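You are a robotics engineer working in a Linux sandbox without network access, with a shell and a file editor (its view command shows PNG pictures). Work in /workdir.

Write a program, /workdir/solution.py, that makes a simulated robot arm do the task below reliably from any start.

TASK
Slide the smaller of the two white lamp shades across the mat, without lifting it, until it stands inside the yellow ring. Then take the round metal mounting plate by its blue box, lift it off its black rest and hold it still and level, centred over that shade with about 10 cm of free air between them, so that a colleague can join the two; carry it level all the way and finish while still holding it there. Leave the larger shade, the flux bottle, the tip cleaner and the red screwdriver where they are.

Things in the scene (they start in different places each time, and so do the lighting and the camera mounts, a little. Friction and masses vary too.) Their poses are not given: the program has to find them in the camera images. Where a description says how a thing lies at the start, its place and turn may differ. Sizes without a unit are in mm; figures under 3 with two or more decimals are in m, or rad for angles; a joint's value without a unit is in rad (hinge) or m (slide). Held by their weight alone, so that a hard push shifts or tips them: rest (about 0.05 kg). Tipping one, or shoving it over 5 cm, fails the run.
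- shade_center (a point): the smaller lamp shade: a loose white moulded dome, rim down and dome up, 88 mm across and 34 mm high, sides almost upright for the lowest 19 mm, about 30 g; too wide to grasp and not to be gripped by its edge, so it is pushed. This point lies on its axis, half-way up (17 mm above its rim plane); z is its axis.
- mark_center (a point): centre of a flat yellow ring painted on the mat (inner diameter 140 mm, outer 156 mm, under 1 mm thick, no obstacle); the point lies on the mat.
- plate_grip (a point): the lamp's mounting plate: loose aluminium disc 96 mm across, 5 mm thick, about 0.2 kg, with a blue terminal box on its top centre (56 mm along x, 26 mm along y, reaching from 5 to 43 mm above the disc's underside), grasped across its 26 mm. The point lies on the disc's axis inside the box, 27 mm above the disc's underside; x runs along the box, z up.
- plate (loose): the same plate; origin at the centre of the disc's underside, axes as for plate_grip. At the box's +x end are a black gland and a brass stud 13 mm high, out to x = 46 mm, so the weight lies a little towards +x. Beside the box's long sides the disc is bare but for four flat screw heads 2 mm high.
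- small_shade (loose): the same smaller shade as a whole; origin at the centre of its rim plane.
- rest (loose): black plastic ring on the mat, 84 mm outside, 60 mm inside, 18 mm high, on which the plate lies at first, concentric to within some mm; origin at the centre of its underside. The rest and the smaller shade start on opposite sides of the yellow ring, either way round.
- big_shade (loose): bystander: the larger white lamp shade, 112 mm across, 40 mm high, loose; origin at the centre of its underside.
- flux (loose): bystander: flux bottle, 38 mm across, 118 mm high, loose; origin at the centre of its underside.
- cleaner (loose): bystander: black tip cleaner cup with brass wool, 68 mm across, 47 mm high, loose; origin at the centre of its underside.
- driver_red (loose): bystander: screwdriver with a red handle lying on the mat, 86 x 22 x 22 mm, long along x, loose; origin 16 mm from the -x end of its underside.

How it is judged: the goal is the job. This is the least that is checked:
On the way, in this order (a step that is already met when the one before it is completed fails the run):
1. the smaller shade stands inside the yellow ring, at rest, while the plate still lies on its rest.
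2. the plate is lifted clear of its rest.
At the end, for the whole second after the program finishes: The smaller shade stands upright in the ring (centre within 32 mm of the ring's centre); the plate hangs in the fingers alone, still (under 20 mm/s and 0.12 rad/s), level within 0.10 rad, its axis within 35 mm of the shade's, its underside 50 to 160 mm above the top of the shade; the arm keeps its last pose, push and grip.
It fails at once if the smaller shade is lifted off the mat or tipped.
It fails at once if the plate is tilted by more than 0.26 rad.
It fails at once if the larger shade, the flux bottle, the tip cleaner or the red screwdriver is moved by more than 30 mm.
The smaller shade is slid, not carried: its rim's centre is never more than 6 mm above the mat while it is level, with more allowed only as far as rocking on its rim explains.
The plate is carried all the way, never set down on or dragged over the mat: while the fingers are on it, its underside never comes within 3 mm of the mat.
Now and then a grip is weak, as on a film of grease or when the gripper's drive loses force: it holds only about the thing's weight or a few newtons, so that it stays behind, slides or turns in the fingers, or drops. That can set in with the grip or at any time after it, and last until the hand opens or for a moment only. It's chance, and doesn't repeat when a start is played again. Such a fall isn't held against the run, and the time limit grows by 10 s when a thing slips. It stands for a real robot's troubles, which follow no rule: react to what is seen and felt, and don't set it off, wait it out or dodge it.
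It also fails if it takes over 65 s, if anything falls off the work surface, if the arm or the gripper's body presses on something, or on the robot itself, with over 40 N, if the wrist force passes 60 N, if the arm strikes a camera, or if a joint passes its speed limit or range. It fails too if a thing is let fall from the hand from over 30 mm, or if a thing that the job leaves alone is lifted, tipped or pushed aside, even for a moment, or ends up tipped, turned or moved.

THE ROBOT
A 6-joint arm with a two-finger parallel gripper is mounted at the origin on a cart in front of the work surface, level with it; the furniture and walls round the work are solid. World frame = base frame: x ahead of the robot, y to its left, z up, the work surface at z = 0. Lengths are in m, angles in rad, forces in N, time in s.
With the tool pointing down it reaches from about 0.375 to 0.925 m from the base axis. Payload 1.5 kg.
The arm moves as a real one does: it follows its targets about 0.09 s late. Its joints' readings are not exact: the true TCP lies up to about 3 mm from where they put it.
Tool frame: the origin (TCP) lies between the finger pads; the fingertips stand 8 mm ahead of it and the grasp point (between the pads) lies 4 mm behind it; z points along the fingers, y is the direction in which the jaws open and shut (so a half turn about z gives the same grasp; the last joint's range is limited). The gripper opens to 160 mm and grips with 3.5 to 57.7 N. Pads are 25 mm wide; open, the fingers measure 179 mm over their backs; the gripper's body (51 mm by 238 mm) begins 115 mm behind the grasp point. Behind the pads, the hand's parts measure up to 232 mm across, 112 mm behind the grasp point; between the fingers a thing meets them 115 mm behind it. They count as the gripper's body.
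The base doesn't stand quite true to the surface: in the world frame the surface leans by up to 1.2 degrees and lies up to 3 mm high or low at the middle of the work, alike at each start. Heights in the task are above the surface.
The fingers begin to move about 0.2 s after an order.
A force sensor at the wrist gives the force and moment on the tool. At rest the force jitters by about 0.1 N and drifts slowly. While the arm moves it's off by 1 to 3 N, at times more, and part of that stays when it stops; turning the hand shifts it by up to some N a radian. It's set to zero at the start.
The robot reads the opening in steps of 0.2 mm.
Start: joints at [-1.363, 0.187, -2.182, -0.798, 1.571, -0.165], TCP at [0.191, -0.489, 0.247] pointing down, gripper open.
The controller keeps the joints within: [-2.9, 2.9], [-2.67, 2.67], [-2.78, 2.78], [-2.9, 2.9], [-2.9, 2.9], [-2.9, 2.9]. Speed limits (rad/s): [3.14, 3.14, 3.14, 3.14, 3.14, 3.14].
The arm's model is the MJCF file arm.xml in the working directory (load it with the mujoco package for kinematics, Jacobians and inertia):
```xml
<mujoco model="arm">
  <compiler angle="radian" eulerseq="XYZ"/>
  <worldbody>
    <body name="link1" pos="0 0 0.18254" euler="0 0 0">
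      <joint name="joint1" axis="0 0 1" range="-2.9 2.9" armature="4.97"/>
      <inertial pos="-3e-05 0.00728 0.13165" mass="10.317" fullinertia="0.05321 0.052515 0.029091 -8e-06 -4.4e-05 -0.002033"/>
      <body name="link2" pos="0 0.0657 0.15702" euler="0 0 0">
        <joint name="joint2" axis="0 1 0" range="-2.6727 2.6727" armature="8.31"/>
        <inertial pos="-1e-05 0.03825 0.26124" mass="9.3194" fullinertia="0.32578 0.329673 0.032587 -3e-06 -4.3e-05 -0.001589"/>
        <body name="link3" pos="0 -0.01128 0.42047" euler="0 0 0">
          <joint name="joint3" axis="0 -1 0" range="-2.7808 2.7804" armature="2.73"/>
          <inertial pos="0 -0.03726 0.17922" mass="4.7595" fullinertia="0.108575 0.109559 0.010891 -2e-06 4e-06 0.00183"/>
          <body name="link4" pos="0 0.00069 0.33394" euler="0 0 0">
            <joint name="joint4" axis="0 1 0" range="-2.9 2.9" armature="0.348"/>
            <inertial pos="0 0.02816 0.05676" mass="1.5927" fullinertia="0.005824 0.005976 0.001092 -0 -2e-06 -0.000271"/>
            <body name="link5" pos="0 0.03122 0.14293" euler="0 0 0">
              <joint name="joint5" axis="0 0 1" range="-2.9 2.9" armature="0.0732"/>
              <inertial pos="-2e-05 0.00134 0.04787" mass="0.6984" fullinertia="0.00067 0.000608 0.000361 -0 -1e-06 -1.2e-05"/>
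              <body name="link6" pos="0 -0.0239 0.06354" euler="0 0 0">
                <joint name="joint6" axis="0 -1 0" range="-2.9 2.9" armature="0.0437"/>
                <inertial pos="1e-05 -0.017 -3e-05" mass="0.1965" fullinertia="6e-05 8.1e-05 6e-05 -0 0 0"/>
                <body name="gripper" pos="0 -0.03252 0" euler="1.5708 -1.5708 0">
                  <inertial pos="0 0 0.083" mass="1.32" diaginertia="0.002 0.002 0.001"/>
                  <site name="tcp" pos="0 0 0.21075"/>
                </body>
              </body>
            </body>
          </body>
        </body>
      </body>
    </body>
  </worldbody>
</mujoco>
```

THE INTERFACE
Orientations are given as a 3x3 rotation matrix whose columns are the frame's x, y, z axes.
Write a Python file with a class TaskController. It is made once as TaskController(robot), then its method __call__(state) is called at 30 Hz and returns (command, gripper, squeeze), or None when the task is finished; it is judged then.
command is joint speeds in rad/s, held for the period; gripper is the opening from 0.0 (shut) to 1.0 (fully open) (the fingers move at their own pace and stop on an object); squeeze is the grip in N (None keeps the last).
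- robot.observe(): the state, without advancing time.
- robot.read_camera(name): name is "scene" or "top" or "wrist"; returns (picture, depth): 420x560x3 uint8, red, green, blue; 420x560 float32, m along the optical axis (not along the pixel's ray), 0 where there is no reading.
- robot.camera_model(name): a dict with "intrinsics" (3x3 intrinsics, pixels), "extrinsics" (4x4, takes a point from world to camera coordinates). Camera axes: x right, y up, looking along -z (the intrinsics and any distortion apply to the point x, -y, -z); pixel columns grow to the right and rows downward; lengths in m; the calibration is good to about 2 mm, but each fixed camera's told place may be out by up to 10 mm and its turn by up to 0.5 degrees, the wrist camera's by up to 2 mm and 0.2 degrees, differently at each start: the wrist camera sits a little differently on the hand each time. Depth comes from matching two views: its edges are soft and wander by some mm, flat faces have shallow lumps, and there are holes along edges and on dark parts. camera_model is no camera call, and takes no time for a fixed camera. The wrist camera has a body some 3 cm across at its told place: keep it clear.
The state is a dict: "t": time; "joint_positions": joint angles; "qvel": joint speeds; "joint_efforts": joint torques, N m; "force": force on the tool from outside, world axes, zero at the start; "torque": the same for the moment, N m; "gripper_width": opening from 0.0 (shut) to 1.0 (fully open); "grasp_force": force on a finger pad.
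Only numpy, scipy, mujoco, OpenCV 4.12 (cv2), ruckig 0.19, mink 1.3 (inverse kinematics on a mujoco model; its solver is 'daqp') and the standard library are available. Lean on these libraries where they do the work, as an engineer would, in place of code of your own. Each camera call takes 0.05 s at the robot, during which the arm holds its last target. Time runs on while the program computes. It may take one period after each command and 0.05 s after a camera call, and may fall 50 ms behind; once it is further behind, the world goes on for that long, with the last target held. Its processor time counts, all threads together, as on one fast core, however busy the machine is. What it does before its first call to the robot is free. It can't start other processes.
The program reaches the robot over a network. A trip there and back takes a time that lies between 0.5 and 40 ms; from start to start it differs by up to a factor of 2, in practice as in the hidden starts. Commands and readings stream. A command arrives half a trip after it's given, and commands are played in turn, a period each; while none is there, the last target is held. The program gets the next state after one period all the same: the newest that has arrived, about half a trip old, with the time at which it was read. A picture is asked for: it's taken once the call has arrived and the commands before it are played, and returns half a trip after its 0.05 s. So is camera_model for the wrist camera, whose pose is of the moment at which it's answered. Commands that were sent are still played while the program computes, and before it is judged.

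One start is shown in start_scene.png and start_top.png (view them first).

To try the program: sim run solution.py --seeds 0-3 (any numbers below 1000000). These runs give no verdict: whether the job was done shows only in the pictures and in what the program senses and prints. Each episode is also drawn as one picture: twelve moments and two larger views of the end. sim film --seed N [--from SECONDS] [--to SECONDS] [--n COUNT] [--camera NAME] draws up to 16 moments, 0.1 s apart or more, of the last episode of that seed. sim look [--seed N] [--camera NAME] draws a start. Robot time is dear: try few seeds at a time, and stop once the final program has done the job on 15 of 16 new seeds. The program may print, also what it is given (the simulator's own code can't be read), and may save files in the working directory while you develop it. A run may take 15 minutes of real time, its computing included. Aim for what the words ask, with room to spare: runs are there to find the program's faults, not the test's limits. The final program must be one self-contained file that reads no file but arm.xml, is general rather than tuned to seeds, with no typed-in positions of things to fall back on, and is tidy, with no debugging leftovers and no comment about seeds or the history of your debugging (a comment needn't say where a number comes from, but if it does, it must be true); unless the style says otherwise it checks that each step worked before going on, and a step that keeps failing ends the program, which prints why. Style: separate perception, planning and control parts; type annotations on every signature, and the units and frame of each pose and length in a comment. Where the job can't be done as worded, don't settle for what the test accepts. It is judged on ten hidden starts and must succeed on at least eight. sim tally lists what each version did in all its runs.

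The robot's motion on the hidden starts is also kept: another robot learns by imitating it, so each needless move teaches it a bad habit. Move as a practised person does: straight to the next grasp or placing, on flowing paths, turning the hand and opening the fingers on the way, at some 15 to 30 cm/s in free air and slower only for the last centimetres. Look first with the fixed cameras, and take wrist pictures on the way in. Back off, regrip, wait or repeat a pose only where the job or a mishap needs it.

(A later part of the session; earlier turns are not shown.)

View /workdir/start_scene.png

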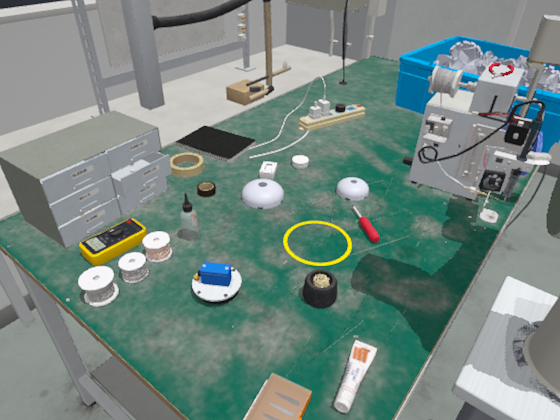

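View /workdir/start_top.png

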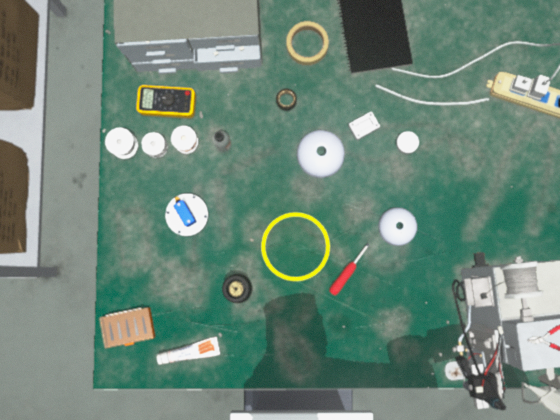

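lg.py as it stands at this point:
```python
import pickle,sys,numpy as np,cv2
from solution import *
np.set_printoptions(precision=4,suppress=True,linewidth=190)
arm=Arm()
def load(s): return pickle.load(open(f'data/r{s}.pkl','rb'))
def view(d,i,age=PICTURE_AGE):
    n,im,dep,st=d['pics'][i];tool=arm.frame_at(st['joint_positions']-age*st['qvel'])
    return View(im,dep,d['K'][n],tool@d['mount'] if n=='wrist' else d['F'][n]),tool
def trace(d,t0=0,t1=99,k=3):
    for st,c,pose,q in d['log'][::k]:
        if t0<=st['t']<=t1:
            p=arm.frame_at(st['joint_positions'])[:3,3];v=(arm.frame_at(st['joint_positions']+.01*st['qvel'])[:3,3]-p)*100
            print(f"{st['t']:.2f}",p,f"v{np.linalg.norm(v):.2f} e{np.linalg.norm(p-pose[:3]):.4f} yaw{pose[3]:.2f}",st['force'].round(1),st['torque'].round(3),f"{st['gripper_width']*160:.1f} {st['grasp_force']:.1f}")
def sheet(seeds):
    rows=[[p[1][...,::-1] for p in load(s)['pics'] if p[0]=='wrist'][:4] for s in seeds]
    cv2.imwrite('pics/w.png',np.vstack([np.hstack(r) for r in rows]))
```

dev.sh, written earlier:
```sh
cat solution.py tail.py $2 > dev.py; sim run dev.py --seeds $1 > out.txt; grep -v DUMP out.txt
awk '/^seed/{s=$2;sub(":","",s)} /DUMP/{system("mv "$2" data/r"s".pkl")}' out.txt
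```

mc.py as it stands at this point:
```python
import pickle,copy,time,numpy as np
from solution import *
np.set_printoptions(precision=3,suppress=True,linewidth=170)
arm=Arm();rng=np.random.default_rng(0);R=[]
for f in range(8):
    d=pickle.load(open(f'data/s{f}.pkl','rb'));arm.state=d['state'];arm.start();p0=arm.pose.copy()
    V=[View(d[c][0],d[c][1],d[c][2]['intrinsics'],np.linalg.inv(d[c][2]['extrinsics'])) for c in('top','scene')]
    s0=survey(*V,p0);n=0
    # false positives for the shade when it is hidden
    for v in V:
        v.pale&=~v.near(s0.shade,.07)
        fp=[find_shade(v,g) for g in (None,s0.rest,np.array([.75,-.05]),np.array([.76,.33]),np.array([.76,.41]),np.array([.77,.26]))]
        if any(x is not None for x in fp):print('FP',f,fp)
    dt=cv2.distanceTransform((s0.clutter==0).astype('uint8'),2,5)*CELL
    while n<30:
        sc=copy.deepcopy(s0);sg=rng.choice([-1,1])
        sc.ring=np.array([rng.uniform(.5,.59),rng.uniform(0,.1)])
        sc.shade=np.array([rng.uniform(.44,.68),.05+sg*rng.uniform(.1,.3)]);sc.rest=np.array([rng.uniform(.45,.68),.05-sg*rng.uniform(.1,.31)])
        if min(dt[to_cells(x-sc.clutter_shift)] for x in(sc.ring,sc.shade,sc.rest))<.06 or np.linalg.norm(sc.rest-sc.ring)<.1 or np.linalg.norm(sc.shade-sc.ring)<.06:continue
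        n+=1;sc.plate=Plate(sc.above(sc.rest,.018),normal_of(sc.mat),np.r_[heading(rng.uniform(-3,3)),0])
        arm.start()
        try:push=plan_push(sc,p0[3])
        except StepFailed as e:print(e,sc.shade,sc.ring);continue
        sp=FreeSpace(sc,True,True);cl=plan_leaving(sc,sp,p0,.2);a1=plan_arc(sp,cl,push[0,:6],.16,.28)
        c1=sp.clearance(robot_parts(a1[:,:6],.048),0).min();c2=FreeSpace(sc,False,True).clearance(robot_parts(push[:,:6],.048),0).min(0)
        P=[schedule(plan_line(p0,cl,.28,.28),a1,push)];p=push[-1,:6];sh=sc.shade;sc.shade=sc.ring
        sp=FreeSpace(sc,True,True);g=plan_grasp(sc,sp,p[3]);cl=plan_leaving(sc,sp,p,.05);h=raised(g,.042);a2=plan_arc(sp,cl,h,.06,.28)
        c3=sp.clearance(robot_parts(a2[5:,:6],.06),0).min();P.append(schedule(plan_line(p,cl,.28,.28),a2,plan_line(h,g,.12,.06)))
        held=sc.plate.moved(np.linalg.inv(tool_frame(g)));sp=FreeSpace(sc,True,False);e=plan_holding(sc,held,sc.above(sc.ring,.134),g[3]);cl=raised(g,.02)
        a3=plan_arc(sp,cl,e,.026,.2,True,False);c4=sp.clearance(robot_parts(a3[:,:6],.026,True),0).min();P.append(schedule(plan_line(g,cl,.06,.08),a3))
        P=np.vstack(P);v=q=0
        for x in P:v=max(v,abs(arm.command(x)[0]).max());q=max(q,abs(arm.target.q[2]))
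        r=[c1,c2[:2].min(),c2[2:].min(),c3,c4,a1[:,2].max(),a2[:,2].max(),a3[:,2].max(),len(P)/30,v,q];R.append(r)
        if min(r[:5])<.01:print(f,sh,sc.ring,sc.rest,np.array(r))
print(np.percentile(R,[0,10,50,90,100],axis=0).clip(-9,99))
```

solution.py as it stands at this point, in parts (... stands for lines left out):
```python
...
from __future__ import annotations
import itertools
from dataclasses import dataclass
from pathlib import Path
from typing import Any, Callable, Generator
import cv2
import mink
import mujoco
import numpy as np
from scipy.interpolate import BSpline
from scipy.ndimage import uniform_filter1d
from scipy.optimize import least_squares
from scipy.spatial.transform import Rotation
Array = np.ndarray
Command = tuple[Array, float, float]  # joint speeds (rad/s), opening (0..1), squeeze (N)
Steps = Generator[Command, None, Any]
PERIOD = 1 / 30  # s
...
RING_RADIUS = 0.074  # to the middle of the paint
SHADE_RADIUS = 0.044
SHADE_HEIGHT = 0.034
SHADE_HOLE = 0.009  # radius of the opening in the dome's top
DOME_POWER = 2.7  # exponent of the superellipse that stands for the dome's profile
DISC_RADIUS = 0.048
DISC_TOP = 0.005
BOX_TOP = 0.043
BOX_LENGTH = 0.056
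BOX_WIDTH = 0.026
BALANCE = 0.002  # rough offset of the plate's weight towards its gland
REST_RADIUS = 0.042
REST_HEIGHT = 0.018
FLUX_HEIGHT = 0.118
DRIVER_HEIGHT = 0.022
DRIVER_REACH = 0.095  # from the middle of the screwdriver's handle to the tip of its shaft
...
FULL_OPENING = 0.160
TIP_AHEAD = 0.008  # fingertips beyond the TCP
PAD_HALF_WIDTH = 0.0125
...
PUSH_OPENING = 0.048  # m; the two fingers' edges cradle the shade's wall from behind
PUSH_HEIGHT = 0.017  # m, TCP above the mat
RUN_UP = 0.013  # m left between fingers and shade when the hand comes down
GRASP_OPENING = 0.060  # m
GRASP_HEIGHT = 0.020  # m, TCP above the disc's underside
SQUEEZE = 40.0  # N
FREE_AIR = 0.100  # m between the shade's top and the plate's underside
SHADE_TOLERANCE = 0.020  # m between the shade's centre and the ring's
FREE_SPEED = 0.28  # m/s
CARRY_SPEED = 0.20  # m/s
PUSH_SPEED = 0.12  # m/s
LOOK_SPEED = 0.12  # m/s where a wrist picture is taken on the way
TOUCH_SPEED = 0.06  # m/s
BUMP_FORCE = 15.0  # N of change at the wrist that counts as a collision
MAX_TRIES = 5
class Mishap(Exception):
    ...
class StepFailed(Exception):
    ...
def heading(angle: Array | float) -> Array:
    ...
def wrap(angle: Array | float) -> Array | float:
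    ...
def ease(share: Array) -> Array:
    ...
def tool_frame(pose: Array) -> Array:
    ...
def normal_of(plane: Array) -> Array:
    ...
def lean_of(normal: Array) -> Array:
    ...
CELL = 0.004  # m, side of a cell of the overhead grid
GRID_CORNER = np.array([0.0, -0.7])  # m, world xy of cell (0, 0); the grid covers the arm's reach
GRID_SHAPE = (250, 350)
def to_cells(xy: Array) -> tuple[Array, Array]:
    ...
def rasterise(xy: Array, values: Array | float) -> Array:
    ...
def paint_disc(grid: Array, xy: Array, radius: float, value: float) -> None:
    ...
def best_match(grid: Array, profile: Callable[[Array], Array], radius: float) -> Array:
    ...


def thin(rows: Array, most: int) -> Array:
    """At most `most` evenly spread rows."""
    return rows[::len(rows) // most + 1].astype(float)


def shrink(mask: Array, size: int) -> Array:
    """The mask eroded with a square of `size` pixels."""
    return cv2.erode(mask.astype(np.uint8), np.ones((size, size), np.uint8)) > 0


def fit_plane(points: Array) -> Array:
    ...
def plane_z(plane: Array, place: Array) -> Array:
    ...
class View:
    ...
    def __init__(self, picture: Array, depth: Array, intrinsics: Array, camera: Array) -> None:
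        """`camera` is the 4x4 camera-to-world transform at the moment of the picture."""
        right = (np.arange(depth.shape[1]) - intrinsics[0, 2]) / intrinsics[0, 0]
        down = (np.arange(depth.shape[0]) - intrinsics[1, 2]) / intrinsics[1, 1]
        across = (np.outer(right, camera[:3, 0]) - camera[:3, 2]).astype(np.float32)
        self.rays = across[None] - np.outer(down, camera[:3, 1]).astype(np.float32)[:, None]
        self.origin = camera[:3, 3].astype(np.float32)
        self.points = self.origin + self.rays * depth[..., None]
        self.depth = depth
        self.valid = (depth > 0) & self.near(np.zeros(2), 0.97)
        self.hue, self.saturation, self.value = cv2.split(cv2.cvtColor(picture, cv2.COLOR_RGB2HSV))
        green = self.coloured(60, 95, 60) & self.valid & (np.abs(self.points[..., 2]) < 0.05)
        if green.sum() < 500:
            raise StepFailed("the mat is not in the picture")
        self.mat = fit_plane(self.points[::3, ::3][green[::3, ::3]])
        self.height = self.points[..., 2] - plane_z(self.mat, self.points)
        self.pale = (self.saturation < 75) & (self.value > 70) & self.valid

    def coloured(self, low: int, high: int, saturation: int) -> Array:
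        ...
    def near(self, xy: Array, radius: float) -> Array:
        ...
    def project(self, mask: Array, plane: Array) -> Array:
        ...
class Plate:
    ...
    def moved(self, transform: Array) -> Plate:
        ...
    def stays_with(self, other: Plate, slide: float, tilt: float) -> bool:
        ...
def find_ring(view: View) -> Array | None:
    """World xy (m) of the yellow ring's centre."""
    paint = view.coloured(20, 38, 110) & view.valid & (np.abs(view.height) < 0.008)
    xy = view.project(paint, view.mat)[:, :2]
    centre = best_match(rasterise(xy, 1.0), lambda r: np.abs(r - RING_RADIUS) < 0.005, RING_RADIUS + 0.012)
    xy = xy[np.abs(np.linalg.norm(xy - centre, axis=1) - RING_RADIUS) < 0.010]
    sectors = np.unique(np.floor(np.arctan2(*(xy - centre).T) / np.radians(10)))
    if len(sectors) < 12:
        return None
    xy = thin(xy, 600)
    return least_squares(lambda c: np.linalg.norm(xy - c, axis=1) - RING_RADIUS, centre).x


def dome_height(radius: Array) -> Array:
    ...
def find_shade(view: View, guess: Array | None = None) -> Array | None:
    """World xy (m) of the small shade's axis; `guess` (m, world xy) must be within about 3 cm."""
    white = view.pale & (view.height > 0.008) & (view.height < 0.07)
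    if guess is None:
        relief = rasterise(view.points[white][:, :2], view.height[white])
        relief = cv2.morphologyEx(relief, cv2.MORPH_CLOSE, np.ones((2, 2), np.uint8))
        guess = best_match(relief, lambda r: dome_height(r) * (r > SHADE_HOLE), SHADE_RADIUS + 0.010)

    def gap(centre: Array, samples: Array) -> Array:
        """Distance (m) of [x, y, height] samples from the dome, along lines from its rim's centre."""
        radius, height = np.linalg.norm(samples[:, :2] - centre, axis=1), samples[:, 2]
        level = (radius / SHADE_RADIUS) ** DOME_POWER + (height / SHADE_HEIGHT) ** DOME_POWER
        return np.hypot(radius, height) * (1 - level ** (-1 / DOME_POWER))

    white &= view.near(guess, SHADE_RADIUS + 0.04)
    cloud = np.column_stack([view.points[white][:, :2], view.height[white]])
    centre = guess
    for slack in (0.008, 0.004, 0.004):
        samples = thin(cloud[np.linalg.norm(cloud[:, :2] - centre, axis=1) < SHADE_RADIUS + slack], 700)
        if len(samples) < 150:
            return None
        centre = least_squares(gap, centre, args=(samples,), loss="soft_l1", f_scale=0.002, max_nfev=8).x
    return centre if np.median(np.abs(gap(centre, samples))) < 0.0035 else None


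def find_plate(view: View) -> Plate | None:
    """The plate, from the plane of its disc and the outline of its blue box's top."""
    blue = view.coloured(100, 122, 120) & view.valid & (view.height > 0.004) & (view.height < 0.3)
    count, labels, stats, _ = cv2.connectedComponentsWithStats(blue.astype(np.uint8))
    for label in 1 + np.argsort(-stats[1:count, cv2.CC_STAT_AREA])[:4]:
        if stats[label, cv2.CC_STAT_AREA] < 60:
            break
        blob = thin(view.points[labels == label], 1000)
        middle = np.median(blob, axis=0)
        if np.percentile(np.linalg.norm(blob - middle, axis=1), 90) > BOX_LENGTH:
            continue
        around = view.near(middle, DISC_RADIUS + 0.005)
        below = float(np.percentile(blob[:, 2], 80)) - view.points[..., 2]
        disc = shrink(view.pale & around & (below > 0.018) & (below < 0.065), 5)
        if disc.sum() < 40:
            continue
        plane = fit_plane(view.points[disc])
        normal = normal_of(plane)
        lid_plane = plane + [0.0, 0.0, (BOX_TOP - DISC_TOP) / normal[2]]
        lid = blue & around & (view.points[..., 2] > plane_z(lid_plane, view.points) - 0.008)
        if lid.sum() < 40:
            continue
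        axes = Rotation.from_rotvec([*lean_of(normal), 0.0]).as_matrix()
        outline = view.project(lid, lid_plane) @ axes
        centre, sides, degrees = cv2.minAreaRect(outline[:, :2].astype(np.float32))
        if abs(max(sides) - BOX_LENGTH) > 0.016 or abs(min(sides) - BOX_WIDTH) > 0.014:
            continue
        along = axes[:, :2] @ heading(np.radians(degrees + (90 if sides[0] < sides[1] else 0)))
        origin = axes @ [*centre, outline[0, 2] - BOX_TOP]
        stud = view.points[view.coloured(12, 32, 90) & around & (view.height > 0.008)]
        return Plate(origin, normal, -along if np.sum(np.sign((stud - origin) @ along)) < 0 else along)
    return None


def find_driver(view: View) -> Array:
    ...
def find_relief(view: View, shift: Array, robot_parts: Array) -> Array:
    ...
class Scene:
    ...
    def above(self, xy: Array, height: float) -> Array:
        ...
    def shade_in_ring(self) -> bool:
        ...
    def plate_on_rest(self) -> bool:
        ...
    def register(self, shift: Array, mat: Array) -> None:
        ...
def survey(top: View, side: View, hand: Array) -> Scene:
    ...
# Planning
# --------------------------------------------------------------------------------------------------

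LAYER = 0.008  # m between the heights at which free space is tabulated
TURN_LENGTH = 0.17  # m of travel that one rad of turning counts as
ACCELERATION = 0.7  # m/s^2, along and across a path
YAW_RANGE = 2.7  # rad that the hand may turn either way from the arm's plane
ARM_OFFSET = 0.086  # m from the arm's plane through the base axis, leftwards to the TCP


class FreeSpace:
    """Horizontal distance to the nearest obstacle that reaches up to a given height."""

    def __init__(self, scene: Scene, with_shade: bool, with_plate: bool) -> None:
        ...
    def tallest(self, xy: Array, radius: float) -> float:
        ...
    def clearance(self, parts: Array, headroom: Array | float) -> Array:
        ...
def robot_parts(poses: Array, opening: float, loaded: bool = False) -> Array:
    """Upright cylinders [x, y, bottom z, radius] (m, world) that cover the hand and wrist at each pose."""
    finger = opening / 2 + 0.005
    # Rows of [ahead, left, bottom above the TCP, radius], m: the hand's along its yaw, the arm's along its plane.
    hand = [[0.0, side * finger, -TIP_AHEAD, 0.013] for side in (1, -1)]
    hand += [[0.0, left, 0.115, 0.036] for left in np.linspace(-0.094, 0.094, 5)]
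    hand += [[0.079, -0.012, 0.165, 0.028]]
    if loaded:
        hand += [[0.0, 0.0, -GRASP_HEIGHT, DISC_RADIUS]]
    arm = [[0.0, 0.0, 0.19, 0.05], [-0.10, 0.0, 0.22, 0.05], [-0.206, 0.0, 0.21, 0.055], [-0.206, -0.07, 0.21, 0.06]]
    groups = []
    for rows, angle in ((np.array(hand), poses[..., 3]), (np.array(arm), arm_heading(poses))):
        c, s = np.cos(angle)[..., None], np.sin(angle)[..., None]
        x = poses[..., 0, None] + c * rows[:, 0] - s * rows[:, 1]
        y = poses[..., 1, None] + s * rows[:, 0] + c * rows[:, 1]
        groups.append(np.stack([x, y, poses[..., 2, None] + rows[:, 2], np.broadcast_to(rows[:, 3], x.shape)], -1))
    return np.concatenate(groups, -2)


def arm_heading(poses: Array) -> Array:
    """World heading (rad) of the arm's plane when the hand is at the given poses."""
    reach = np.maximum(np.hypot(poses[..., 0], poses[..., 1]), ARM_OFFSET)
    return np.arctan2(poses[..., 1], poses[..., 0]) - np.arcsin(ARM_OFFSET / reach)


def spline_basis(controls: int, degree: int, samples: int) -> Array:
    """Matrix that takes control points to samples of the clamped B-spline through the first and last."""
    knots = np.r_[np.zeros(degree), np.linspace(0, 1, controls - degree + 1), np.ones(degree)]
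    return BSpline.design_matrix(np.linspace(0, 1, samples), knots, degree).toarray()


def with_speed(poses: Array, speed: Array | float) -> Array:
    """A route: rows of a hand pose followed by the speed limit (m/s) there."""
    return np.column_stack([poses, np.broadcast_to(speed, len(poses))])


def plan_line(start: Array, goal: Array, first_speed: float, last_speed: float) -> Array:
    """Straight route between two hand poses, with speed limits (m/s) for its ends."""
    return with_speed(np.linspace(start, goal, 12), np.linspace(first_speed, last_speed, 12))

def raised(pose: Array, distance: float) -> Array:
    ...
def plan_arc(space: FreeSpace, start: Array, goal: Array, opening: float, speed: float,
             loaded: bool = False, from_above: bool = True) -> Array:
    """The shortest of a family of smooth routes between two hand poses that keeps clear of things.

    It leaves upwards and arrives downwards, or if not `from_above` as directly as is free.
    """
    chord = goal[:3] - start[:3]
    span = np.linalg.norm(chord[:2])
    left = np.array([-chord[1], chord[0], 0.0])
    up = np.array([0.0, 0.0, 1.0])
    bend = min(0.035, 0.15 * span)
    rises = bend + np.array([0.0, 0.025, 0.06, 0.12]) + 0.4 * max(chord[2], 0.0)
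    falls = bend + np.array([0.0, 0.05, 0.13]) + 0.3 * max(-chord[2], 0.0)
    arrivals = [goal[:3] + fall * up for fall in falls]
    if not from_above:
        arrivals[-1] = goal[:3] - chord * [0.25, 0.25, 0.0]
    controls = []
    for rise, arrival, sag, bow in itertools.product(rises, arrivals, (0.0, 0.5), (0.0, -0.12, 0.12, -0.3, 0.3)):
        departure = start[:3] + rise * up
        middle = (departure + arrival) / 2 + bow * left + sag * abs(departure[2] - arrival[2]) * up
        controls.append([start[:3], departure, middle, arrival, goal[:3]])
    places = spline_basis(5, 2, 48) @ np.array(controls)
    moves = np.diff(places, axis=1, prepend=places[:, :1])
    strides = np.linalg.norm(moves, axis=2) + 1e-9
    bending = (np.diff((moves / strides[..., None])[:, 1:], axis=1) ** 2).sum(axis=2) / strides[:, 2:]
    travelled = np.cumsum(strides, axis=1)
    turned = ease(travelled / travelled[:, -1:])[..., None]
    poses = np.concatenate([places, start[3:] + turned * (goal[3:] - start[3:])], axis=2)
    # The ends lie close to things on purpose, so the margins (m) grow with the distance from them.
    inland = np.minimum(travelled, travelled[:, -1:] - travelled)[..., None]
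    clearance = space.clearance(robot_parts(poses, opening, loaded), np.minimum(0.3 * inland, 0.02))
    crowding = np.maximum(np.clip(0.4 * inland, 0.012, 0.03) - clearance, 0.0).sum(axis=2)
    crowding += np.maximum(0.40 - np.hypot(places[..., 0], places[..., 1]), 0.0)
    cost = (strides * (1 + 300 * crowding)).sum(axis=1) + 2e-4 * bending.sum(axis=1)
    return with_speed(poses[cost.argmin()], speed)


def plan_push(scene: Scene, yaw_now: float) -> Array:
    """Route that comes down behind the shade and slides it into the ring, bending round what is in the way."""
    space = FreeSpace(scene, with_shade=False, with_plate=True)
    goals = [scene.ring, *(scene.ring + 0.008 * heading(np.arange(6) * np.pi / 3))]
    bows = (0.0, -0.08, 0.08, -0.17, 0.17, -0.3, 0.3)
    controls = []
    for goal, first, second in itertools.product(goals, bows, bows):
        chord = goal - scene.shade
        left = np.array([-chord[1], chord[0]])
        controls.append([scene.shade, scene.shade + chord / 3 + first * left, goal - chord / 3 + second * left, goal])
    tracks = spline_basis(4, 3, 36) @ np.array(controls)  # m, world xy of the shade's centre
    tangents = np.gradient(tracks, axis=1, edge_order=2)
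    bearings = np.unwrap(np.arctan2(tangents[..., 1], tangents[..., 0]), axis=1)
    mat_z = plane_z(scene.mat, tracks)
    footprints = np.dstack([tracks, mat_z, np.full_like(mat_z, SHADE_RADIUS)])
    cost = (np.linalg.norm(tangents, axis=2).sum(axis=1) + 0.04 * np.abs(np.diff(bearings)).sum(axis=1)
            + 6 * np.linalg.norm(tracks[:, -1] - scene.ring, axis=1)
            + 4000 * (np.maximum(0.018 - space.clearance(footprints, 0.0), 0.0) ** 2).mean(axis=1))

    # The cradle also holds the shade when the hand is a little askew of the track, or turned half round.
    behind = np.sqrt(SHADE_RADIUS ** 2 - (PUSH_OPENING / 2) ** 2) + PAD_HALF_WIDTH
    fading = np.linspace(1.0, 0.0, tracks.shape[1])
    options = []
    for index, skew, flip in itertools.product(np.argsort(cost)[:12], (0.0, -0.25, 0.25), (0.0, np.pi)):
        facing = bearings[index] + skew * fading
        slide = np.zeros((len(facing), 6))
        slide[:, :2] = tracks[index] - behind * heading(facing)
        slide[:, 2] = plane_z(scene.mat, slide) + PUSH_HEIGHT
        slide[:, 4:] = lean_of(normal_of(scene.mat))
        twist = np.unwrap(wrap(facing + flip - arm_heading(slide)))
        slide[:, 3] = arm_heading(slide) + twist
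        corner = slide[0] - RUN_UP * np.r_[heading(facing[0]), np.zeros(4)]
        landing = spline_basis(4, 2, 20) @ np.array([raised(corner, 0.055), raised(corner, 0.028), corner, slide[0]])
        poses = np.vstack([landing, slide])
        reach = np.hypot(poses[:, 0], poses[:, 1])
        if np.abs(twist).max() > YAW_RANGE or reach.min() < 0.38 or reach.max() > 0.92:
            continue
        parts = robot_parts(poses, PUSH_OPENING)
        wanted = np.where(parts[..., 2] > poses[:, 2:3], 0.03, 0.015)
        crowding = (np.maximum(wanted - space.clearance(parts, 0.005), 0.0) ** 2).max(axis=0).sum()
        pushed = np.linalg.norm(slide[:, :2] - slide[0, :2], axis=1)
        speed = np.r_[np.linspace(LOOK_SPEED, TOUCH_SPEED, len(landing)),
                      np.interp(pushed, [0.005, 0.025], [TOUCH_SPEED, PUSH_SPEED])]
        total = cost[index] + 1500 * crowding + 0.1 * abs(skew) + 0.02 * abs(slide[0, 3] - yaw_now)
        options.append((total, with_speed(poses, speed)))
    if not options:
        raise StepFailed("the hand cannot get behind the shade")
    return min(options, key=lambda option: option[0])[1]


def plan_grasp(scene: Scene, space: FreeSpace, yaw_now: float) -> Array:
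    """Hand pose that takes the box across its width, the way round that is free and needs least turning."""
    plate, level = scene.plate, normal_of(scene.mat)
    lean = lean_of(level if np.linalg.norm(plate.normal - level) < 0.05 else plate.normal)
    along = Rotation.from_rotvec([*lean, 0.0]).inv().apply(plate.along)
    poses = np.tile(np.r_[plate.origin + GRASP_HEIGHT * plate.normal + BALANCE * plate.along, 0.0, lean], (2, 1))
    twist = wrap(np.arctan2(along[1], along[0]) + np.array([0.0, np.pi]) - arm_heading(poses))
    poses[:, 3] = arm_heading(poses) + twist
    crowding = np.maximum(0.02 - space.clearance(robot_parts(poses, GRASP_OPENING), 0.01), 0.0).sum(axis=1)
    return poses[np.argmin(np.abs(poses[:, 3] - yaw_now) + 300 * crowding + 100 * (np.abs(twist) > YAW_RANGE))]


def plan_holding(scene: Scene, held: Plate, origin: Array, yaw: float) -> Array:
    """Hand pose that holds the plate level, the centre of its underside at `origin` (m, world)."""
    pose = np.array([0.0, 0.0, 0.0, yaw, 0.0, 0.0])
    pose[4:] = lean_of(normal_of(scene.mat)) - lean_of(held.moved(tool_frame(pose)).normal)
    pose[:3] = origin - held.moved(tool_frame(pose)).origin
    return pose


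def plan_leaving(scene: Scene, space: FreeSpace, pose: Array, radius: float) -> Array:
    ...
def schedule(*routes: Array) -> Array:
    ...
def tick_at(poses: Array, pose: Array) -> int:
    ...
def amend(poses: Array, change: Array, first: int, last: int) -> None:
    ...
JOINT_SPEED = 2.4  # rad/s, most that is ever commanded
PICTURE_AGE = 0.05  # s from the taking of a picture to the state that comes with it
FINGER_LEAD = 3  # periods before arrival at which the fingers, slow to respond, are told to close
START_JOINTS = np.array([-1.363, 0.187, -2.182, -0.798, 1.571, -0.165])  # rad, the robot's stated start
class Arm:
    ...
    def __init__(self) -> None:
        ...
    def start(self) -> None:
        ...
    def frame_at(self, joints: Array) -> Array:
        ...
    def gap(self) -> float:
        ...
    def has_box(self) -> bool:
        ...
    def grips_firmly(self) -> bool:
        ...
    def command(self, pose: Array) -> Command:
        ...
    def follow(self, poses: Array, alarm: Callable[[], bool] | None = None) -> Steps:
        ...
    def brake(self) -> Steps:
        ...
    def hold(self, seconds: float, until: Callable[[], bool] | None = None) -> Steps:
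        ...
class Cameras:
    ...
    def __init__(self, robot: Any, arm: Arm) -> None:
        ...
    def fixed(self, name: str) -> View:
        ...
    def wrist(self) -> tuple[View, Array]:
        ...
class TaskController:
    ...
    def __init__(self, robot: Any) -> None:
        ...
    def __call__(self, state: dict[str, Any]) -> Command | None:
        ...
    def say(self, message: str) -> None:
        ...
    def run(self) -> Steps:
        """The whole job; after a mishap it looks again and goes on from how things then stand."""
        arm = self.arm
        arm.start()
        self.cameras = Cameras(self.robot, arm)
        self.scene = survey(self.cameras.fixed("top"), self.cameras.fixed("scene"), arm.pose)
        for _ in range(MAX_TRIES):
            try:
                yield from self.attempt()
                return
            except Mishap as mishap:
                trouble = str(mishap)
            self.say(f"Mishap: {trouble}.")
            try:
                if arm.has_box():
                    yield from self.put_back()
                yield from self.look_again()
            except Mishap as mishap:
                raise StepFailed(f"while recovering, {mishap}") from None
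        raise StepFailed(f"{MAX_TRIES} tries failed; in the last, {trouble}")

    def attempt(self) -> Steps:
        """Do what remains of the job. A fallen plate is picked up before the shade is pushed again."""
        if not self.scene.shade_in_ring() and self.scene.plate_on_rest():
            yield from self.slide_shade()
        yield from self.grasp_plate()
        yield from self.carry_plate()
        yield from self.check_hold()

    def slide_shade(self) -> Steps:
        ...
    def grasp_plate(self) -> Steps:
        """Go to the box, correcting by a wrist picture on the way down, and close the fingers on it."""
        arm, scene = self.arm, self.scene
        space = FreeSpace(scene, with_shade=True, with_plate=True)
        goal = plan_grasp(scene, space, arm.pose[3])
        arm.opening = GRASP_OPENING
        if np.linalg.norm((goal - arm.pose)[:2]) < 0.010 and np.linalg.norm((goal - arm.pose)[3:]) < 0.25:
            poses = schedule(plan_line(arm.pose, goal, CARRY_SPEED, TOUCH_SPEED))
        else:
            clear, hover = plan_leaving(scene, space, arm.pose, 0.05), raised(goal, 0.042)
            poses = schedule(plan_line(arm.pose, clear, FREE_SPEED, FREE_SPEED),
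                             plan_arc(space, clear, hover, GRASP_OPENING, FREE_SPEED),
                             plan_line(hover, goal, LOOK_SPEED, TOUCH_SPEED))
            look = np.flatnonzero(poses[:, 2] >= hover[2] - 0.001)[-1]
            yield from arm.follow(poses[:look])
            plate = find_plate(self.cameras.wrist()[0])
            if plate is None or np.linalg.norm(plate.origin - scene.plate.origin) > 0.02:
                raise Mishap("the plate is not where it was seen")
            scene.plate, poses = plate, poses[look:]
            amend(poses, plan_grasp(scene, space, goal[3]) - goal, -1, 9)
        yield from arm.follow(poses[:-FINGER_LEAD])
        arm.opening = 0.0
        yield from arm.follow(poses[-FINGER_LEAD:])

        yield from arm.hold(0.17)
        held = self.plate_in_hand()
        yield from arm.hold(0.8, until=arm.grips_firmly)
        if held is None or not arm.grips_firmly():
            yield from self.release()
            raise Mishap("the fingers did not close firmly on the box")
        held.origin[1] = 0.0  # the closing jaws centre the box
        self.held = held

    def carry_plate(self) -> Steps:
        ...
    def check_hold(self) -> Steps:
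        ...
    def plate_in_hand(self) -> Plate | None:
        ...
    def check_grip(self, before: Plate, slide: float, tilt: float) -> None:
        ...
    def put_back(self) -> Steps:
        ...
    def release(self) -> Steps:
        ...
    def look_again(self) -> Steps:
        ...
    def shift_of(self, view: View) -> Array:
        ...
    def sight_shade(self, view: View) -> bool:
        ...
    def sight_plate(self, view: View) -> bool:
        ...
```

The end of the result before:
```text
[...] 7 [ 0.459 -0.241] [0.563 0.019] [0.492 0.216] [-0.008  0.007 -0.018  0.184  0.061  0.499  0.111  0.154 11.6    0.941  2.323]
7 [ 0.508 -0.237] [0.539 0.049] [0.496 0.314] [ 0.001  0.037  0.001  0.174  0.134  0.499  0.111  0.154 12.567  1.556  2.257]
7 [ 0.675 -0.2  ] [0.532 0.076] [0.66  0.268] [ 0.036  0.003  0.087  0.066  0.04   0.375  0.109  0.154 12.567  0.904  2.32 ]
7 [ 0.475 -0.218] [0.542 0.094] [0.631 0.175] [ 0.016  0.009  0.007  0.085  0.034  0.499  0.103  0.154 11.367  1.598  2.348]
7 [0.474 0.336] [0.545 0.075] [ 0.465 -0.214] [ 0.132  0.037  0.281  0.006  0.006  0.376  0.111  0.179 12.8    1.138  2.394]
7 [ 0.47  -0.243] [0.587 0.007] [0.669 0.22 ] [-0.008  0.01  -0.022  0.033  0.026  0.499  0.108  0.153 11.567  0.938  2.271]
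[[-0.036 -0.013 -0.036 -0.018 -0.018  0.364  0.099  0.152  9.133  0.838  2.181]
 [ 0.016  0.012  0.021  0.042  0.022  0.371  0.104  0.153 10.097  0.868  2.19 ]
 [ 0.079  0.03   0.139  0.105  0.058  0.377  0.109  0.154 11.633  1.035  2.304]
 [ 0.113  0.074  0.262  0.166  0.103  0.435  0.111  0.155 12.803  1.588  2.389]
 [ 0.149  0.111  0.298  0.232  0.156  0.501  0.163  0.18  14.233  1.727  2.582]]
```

```bash
cd /workdir; cat > ed.py <<'E'
s=open('solution.py').read()
def rep(a,b):
    global s
    assert s.count(a)==1,a
    s=s.replace(a,b);open('solution.py','w').write(s)
def between(a,b,new):
    i=s.index(a);rep(s[i:s.index(b,i)],new)
E
python - <<'E'
from ed import *
rep('''    return centre if np.median(np.abs(gap(centre, samples))) < 0.0035 else None
''','''    # All that lies within the outline, of whatever colour, must follow the dome, and all the way round.
    within = view.valid & (view.height < 0.07) & view.near(centre, SHADE_RADIUS - 0.005)
    within &= ~view.near(centre, SHADE_HOLE + 0.004)
    samples = thin(np.column_stack([view.points[within][:, :2], np.abs(view.height[within])]), 700)
    fits = np.abs(gap(centre, samples)) < 0.004
    return centre if fits.sum() > 0.7 * len(fits) and coverage(samples[fits, :2] - centre) > 0.75 else None
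''')
rep('''    sectors = np.unique(np.floor(np.arctan2(*(xy - centre).T) / np.radians(10)))
    if len(sectors) < 12:
''','''    if coverage(xy - centre) < 0.35:
''')
rep('''def shrink(''','''def coverage(offsets: Array) -> float:
    """Share of the full circle in whose directions some of the xy offsets (m) point."""
    return len(np.unique(np.floor(np.arctan2(*offsets.T) * 12 / np.pi))) / 24


def shrink(''')
between('''    groups = []''','def spline_basis','''    groups = []
    lean_x, lean_y = poses[..., 4, None], poses[..., 5, None]
    for rows, angle, tips in ((np.array(hand), poses[..., 3], 1.0), (np.array(arm), arm_heading(poses), 0.0)):
        c, s = np.cos(angle)[..., None], np.sin(angle)[..., None]
        x, y, z = c * rows[:, 0] - s * rows[:, 1], s * rows[:, 0] + c * rows[:, 1], rows[:, 2]
        offsets = np.stack([x + lean_y * z, y - lean_x * z, z + tips * (lean_x * y - lean_y * x)], -1)
        radii = np.broadcast_to(rows[:, 3:], (*x.shape, 1))
        groups.append(np.concatenate([poses[..., None, :3] + offsets, radii], -1))
    return np.concatenate(groups, -2)


def wrist_place(poses: Array) -> Array:
    """World xy (m) of the wrist's centre when the hand is at the given poses."""
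    return poses[..., :2] + WRIST_BEHIND * np.stack([poses[..., 5], -poses[..., 4]], -1)


def arm_heading(poses: Array) -> Array:
    """World heading (rad) of the arm's plane when the hand is at the given poses."""
    wrist = wrist_place(poses)
    reach = np.maximum(np.linalg.norm(wrist, axis=-1), ARM_OFFSET)
    return np.arctan2(wrist[..., 1], wrist[..., 0]) - np.arcsin(ARM_OFFSET / reach)


def reachable(poses: Array) -> Array:
    """Whether each hand pose near the mat is within the arm's reach and the last joint's range."""
    reach = np.linalg.norm(wrist_place(poses), axis=-1)
    return (reach > REACH[0]) & (reach < REACH[1]) & (np.abs(poses[..., 3] - arm_heading(poses)) < YAW_RANGE)


''')
rep("ARM_OFFSET = 0.086","REACH = (0.38, 0.92)  # m from the base axis to the wrist\nWRIST_BEHIND = 0.243  # m from the TCP back to the wrist's centre\nARM_OFFSET = 0.086")
rep("np.maximum(0.40 - np.hypot(places[..., 0], places[..., 1]), 0.0)","np.maximum(REACH[0] + 0.02 - np.linalg.norm(wrist_place(poses), axis=2), 0.0)")
rep("np.array([0.0, 0.05, 0.13])","np.array([0.0, 0.05, 0.12, 0.2])")
rep("(0.0, -0.08, 0.08, -0.17, 0.17, -0.3, 0.3)","(0.0, -0.07, 0.07, -0.15, 0.15, -0.26, 0.26, -0.4, 0.4)")
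rep("for goal, first, second in itertools.product(goals, bows, bows)","for first, second, goal in itertools.product(bows, bows, goals)")
between("    # The cradle also holds","def plan_holding",'''    # For each direction of setting off, try the best track with the hand askew of it (rad), leaning
    # towards the shade (rad) or turned half round: the cradle holds the shade in all of these.
    best = cost.reshape(len(bows), -1).argmin(axis=1) + np.arange(len(bows)) * len(bows) * len(goals)
    behind = np.sqrt(SHADE_RADIUS ** 2 - (PUSH_OPENING / 2) ** 2) + PAD_HALF_WIDTH  # m, shade's axis to TCP
    fading = np.linspace(1.0, 0.0, tracks.shape[1])
    landing_basis = spline_basis(4, 2, 20)
    route, least = None, np.inf
    for index, skew, pitch, flip in itertools.product(best, (0.0, -0.25, 0.25), (0.0, 0.3), (0.0, np.pi)):
        total = cost[index] + 0.1 * abs(skew) + 0.3 * pitch
        if total > least:
            continue
        facing = bearings[index] + skew * fading
        slide = np.zeros((len(facing), 6))
        slide[:, :2] = tracks[index] - behind * heading(facing)
        slide[:, 2] = plane_z(scene.mat, slide) + PUSH_HEIGHT + PAD_HALF_WIDTH * pitch * fading
        slide[:, 4:] = lean_of(normal_of(scene.mat)) + pitch * fading[:, None] * heading(facing + np.pi / 2)
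        slide[:, 3] = arm_heading(slide) + np.unwrap(wrap(facing + flip - arm_heading(slide)))
        corner = slide[0] - RUN_UP * np.r_[heading(facing[0]), np.zeros(4)]
        landing = landing_basis @ np.array([raised(corner, 0.055), raised(corner, 0.028), corner, slide[0]])
        poses = np.vstack([landing, slide])
        parts = robot_parts(poses, PUSH_OPENING)
        wanted = np.where(parts[..., 2] > poses[:, 2:3], 0.03, 0.018)  # m round the body, round the fingers
        crowding = (np.maximum(wanted - space.clearance(parts, 0.005), 0.0) ** 2).max(axis=0).sum()
        total += 1500 * crowding + 0.02 * abs(slide[0, 3] - yaw_now)
        if total < least and reachable(poses).all():
            pushed = np.linalg.norm(slide[:, :2] - slide[0, :2], axis=1)
            speed = np.r_[np.linspace(LOOK_SPEED, TOUCH_SPEED, len(landing)),
                          np.interp(pushed, [0.005, 0.025], [TOUCH_SPEED, PUSH_SPEED])]
            route, least = with_speed(poses, speed), total
    if route is None:
        raise StepFailed("the hand cannot get behind the shade")
    return route


def plan_grasp(scene: Scene, space: FreeSpace, pose_now: Array) -> Array:
    """Hand pose that takes the box across its width with little turning, leaning along it only to keep clear."""
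    plate, level = scene.plate, normal_of(scene.mat)
    lean = lean_of(level if np.linalg.norm(plate.normal - level) < 0.05 else plate.normal)
    along = Rotation.from_rotvec([*lean, 0.0]).inv().apply(plate.along)
    bearing = np.arctan2(along[1], along[0])
    flip, pitch = np.array(list(itertools.product((0.0, np.pi), (0.0, -0.2, 0.2, -0.4, 0.4)))).T
    poses = np.zeros((len(flip), 6))
    poses[:, :3] = plate.origin + BALANCE * plate.along
    poses[:, :3] += np.outer(GRASP_HEIGHT + PAD_HALF_WIDTH * np.abs(pitch), plate.normal)
    poses[:, 4:] = lean + np.outer(pitch, heading(bearing + np.pi / 2))
    poses[:, 3] = arm_heading(poses) + wrap(bearing + flip - arm_heading(poses))
    body = robot_parts(poses, GRASP_OPENING)[:, 2:]
    crowding = np.maximum(0.02 - space.clearance(body, 0.01), 0.0).sum(axis=1)
    cost = np.abs(poses[:, 3] - pose_now[3]) + 5 * np.abs(pitch) + 300 * crowding
    if not reachable(poses).any():
        raise StepFailed("the plate lies out of reach")
    return poses[np.where(reachable(poses), cost, np.inf).argmin()]


def correct_grasp(goal: Array, old: Plate, new: Plate) -> Array:
    """Change (m, rad, world) to a grasp pose that was planned for an older sighting of the plate."""
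    turn = wrap(2 * (np.arctan2(new.along[1], new.along[0]) - np.arctan2(old.along[1], old.along[0]))) / 2
    place = new.origin + BALANCE * new.along + ((goal[:3] - old.origin) @ old.normal) * new.normal
    lean = Rotation.from_euler("z", turn).apply([*(goal[4:] - lean_of(old.normal)), 0.0])[:2] + lean_of(new.normal)
    return np.r_[place - goal[:3], turn, lean - goal[4:]]


''')
rep("space: FreeSpace, pose_now: Array)","space: FreeSpace, yaw_now: float)");rep("pose_now[3]","yaw_now")
rep('''    plate, level = scene.plate, normal_of(scene.mat)
    lean = lean_of(level if np.linalg.norm(plate.normal - level) < 0.05 else plate.normal)
''','''    plate = scene.plate
    lean = lean_of(plate.normal)
''')
rep('''            scene.plate, poses = plate, poses[look:]
            amend(poses, plan_grasp(scene, space, goal[3]) - goal, -1, 9)
''','''            amend(poses, correct_grasp(goal, scene.plate, plate), look - 1, look + 9)
            scene.plate, poses = plate, poses[look:]
''')
rep("that cover the hand and wrist at each pose.","covering, at each pose, the two fingers, hand and wrist.")
E
python mc.py; python -c "
from lg import *
for s in (5,6,7):
  d=load(s);print([(p[0][0],find_shade(view(d,i)[0])) for i,p in enumerate(d['pics'])])"
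```

```text
0 [0.444 0.313] [0.524 0.004] [ 0.66  -0.177] [ 0.132  0.004  0.253  0.14   0.055  0.378  0.107  0.155 13.733  0.843  2.337]
0 [ 0.523 -0.136] [0.576 0.007] [0.672 0.268] [ 0.064  0.031  0.037  0.035  0.007  0.378  0.163  0.154 10.4    1.012  2.261]
1 [ 0.46  -0.166] [0.56  0.066] [0.619 0.317] [ 0.026 -0.009  0.024  0.088  0.066  0.374  0.116  0.153 13.     1.503  2.33 ]
1 [ 0.443 -0.194] [0.539 0.084] [0.542 0.255] [ 0.059 -0.005  0.05   0.123  0.042  0.385  0.105  0.154 12.6    1.131  2.667]
1 [ 0.448 -0.247] [0.558 0.02 ] [0.638 0.176] [ 0.003 -0.009  0.003  0.069  0.059  0.434  0.105  0.153 11.767  0.936  2.329]
1 [ 0.46  -0.182] [0.588 0.036] [0.615 0.228] [ 0.026  0.007  0.016  0.075  0.088  0.374  0.109  0.153 11.8    1.486  2.337]
4 [ 0.458 -0.245] [0.537 0.026] [0.582 0.221] [ 0.007 -0.001  0.009  0.159  0.096  0.438  0.11   0.155 12.033  0.937  2.298]
4 [ 0.441 -0.202] [0.573 0.068] [0.594 0.349] [ 0.006  0.013 -0.004  0.143  0.099  0.378  0.116  0.154 12.867  1.521  2.374]
4 [ 0.468 -0.238] [0.588 0.075] [0.644 0.243] [ 0.016  0.007  0.018  0.115  0.046  0.498  0.106  0.154 12.633  0.937  2.276]
4 [ 0.467 -0.248] [0.52  0.071] [0.455 0.358] [ 0.007 -0.007  0.022  0.21   0.077  0.475  0.112  0.155 13.4    0.936  2.276]
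[('t', array([ 0.4601, -0.0922])), ('s', array([ 0.4715, -0.0925])), ('w', array([ 0.4618, -0.0934])), ('w', array([0.5688, 0.0567])), ('w', array([0.5717, 0.0557])), ('w', array([0.5702, 0.0554])), ('w', None), ('w', None), ('s', array([0.5763, 0.0572])), ('s', array([0.5779, 0.0593]))]
[('t', array([ 0.5334, -0.1385])), ('s', array([ 0.5409, -0.1275])), ('w', array([ 0.5349, -0.1354])), ('w', array([0.5487, 0.0168])), ('w', None), ('w', None), ('w', None), ('w', None), ('s', array([0.5573, 0.0246])), ('s', array([0.556 , 0.0237]))]
[('t', array([0.4623, 0.2167])), ('s', array([0.4544, 0.2201])), ('w', array([0.462 , 0.2186])), ('w', array([0.5559, 0.0792])), ('w', array([0.5567, 0.0786])), ('w', None), ('w', array([0.5561, 0.0801])), ('w', array([0.5563, 0.0796])), ('s', array([0.5496, 0.0823])), ('s', array([0.5491, 0.0822]))]
Traceback (most recent call last):
  File "/workdir/mc.py", line 8, in <module>
    s0=survey(*V,p0);n=0
  File "/workdir/solution.py", line 391, in survey
    raise StepFailed(f"the {name} is not to be seen")
solution.StepFailed: the smaller shade is not to be seen
```

```bash
cd /workdir; python - <<'E'
from ed import *
rep('''    fits = np.abs(gap(centre, samples)) < 0.004
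''','''    noise = 0.0025 + 0.003 * np.linalg.norm(view.origin - [*centre, 0.0])  # m; depth worsens with range
    fits = np.abs(gap(centre, samples)) < noise
''')
rep('''        relief = rasterise(view.points[white][:, :2], view.height[white])
''','''        relief = rasterise(view.points[white][:, :2], view.height[white])
        # The plate's disc is as white and as wide; its box is what spoils the match.
        relief = np.maximum(relief, rasterise(view.points[view.blue][:, :2], 3 * SHADE_HEIGHT))
''')
rep('''    blue = view.coloured(100, 122, 120) & view.valid & (view.height > 0.004) & (view.height < 0.3)
    count, labels, stats, _ = cv2.connectedComponentsWithStats(blue.''','''    count, labels, stats, _ = cv2.connectedComponentsWithStats(view.blue.''')
rep("lid = blue &","lid = view.blue &")
rep('''(self.value > 70) & self.valid
''','''(self.value > 70) & self.valid
        self.blue = self.coloured(100, 122, 120) & self.valid & (self.height > 0.004) & (self.height < 0.3)
''')
rep('''        self.scene = survey(self.cameras.fixed("top"), self.cameras.fixed("scene"), arm.pose)
''','''        self.scene = self.first_look()
''')
rep('''    def attempt(self)''','''    def first_look(self) -> Scene:
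        """Survey the scene with the fixed cameras, taking new pictures if something is missed."""
        for _ in range(MAX_TRIES):
            try:
                return survey(self.cameras.fixed("top"), self.cameras.fixed("scene"), self.arm.pose)
            except Mishap as mishap:
                trouble = str(mishap)
        raise StepFailed(trouble)

    def attempt(self)''')
rep('raise StepFailed(f"the {name} is not to be seen")','raise Mishap(f"the {name} is not to be seen")')
E
sed 's/^    return centre if fits.sum/    print("fit",round(fits.mean(),2),round(coverage(samples[fits, :2] - centre),2),end=" | ")\n&/' solution.py > dbg.py
python - <<'E'
import pickle
from dbg import *
for f in range(8):
    d=pickle.load(open(f'data/s{f}.pkl','rb'))
    for c in('top','scene'):
        v=View(d[c][0],d[c][1],d[c][2]['intrinsics'],np.linalg.inv(d[c][2]['extrinsics']));s=find_shade(v);print('  false:',end='')
        v.pale&=~v.near(s,.07);find_shade(v);find_shade(v,np.array([.75,-.05]));print()
E
python mc.py | tail -22; bash dev.sh 8-9;  bash dev.sh 12; bash dev.sh 36
```

```text
fit 0.94 1.0 |   false:fit 0.42 1.0 | fit 0.62 1.0 | 
fit 0.94 1.0 |   false:fit 0.27 0.67 | fit 0.79 0.96 | 
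fit 0.98 1.0 |   false:fit 0.2 0.88 | fit 0.77 1.0 | 
fit 0.91 1.0 |   false:fit 0.27 0.96 | fit 0.79 1.0 | 
fit 0.96 1.0 |   false:fit 0.38 1.0 | fit 0.63 1.0 | 
fit 0.93 1.0 |   false:fit 0.78 0.96 | fit 0.76 0.96 | 
fit 0.93 1.0 |   false:fit 0.34 1.0 | fit 0.57 1.0 | 
fit 0.93 1.0 |   false:fit 0.3 0.75 | fit 0.72 0.96 | 
fit 0.98 1.0 |   false:fit 0.52 1.0 | fit 0.58 1.0 | 
fit 0.94 1.0 |   false:fit 0.45 0.96 | fit 0.82 1.0 | 
fit 0.96 1.0 |   false:fit 0.57 1.0 | fit 0.49 1.0 | 
fit 0.93 1.0 |   false:fit 0.28 0.67 | fit 0.74 1.0 | 
fit 0.93 1.0 |   false:fit 0.68 1.0 | fit 0.66 1.0 | 
fit 0.92 1.0 |   false:fit 0.8 0.96 | fit 0.8 1.0 | 
fit 1.0 1.0 |   false:fit 0.18 0.96 | fit 0.64 1.0 | 
fit 0.94 1.0 |   false:fit 0.45 0.54 | fit 0.65 0.88 | 
0 [ 0.523 -0.136] [0.576 0.007] [0.672 0.268] [ 0.064  0.031  0.037  0.035  0.007  0.378  0.163  0.154 10.4    1.012  2.261]
FP 1 [None, None, array([ 0.739, -0.052]), None, None, None]
FP 1 [None, None, array([ 0.743, -0.053]), None, None, None]
1 [ 0.46  -0.166] [0.56  0.066] [0.619 0.317] [ 0.026 -0.009  0.024  0.088  0.066  0.374  0.116  0.153 13.     1.503  2.33 ]
1 [ 0.443 -0.194] [0.539 0.084] [0.542 0.255] [ 0.059 -0.005  0.05   0.123  0.042  0.385  0.105  0.154 12.6    1.131  2.667]
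1 [ 0.448 -0.247] [0.558 0.02 ] [0.638 0.176] [ 0.003 -0.009  0.003  0.069  0.059  0.434  0.105  0.153 11.767  0.936  2.329]
1 [ 0.46  -0.182] [0.588 0.036] [0.615 0.228] [ 0.026  0.007  0.016  0.075  0.088  0.374  0.109  0.153 11.8    1.486  2.337]
FP 2 [array([ 0.746, -0.03 ]), None, array([ 0.745, -0.032]), None, None, None]
FP 3 [None, None, array([ 0.747, -0.02 ]), None, None, None]
FP 4 [None, None, array([ 0.758, -0.055]), None, None, None]
4 [ 0.458 -0.245] [0.537 0.026] [0.582 0.221] [ 0.007 -0.001  0.009  0.159  0.096  0.438  0.11   0.155 12.033  0.937  2.298]
4 [ 0.441 -0.202] [0.573 0.068] [0.594 0.349] [ 0.006  0.013 -0.004  0.143  0.099  0.378  0.116  0.154 12.867  1.521  2.374]
4 [ 0.468 -0.238] [0.588 0.075] [0.644 0.243] [ 0.016  0.007  0.018  0.115  0.046  0.498  0.106  0.154 12.633  0.937  2.276]
4 [ 0.467 -0.248] [0.52  0.071] [0.455 0.358] [ 0.007 -0.007  0.022  0.21   0.077  0.475  0.112  0.155 13.4    0.936  2.276]
FP 5 [None, None, array([ 0.743, -0.026]), None, None, None]
FP 6 [array([ 0.729, -0.002]), None, array([ 0.728, -0.009]), None, None, None]
7 [ 0.675 -0.2  ] [0.532 0.076] [0.66  0.268] [ 0.039  0.005  0.079  0.065  0.04   0.375  0.109  0.154 12.6    0.903  2.268]
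[[ 0.003 -0.009 -0.004  0.017  0.007  0.371  0.099  0.152  9.133  0.838  2.181]
 [ 0.03   0.016  0.032  0.046  0.026  0.371  0.104  0.153 10.067  0.868  2.193]
 [ 0.079  0.03   0.139  0.105  0.058  0.377  0.11   0.154 11.683  0.998  2.302]
 [ 0.116  0.071  0.261  0.166  0.104  0.399  0.116  0.155 12.767  1.503  2.396]
 [ 0.149  0.111  0.292  0.233  0.156  0.501  0.163  0.16  13.767  1.705  2.667]]
seed 8: ran (13.06 s, 0.2 s of it while the program computed)
  peaks (forces smoothed over 0.04 s; joint_speed as a share of its limit): {'wrist_N': 4.59, 'joint_speed': 0.41}
  printed:
     5.9 s  The shade stands 4 mm from the ring's centre.
    11.7 s  Done: the plate hangs 101 mm over the shade, 1 mm off its axis, tilted 0.001 rad.
seed 9: ran (14.62 s, 0.26 s of it while the program computed)
  peaks (forces smoothed over 0.04 s; joint_speed as a share of its limit): {'wrist_N': 5.1, 'joint_speed': 0.46}
  printed:
     8.0 s  The shade stands 11 mm from the ring's centre.
    13.2 s  Done: the plate hangs 100 mm over the shade, 4 mm off its axis, tilted 0.003 rad.
seed 8 drawn, picture: /workdir/pics/film_13_8.png
seed 9 drawn, picture: /workdir/pics/film_13_9.png
2 run
seed 12: ran (15.8 s, 0.21 s of it while the program computed)
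  peaks (forces smoothed over 0.04 s; joint_speed as a share of its limit): {'wrist_N': 4.46, 'joint_speed': 0.46}
  printed:
     8.0 s  The shade stands 5 mm from the ring's centre.
    14.4 s  Done: the plate hangs 100 mm over the shade, 2 mm off its axis, tilted 0.002 rad.
seed 12 drawn, picture: /workdir/pics/film_14_12.png
1 run
seed 36: ran (14.87 s, 0.22 s of it while the program computed)
  peaks (forces smoothed over 0.04 s; joint_speed as a share of its limit): {'wrist_N': 4.57, 'joint_speed': 0.39}
  printed:
     7.4 s  The shade stands 4 mm from the ring's centre.
    13.5 s  Done: the plate hangs 100 mm over the shade, 1 mm off its axis, tilted 0.003 rad.
seed 36 drawn, picture: /workdir/pics/film_15_36.png
1 run
```

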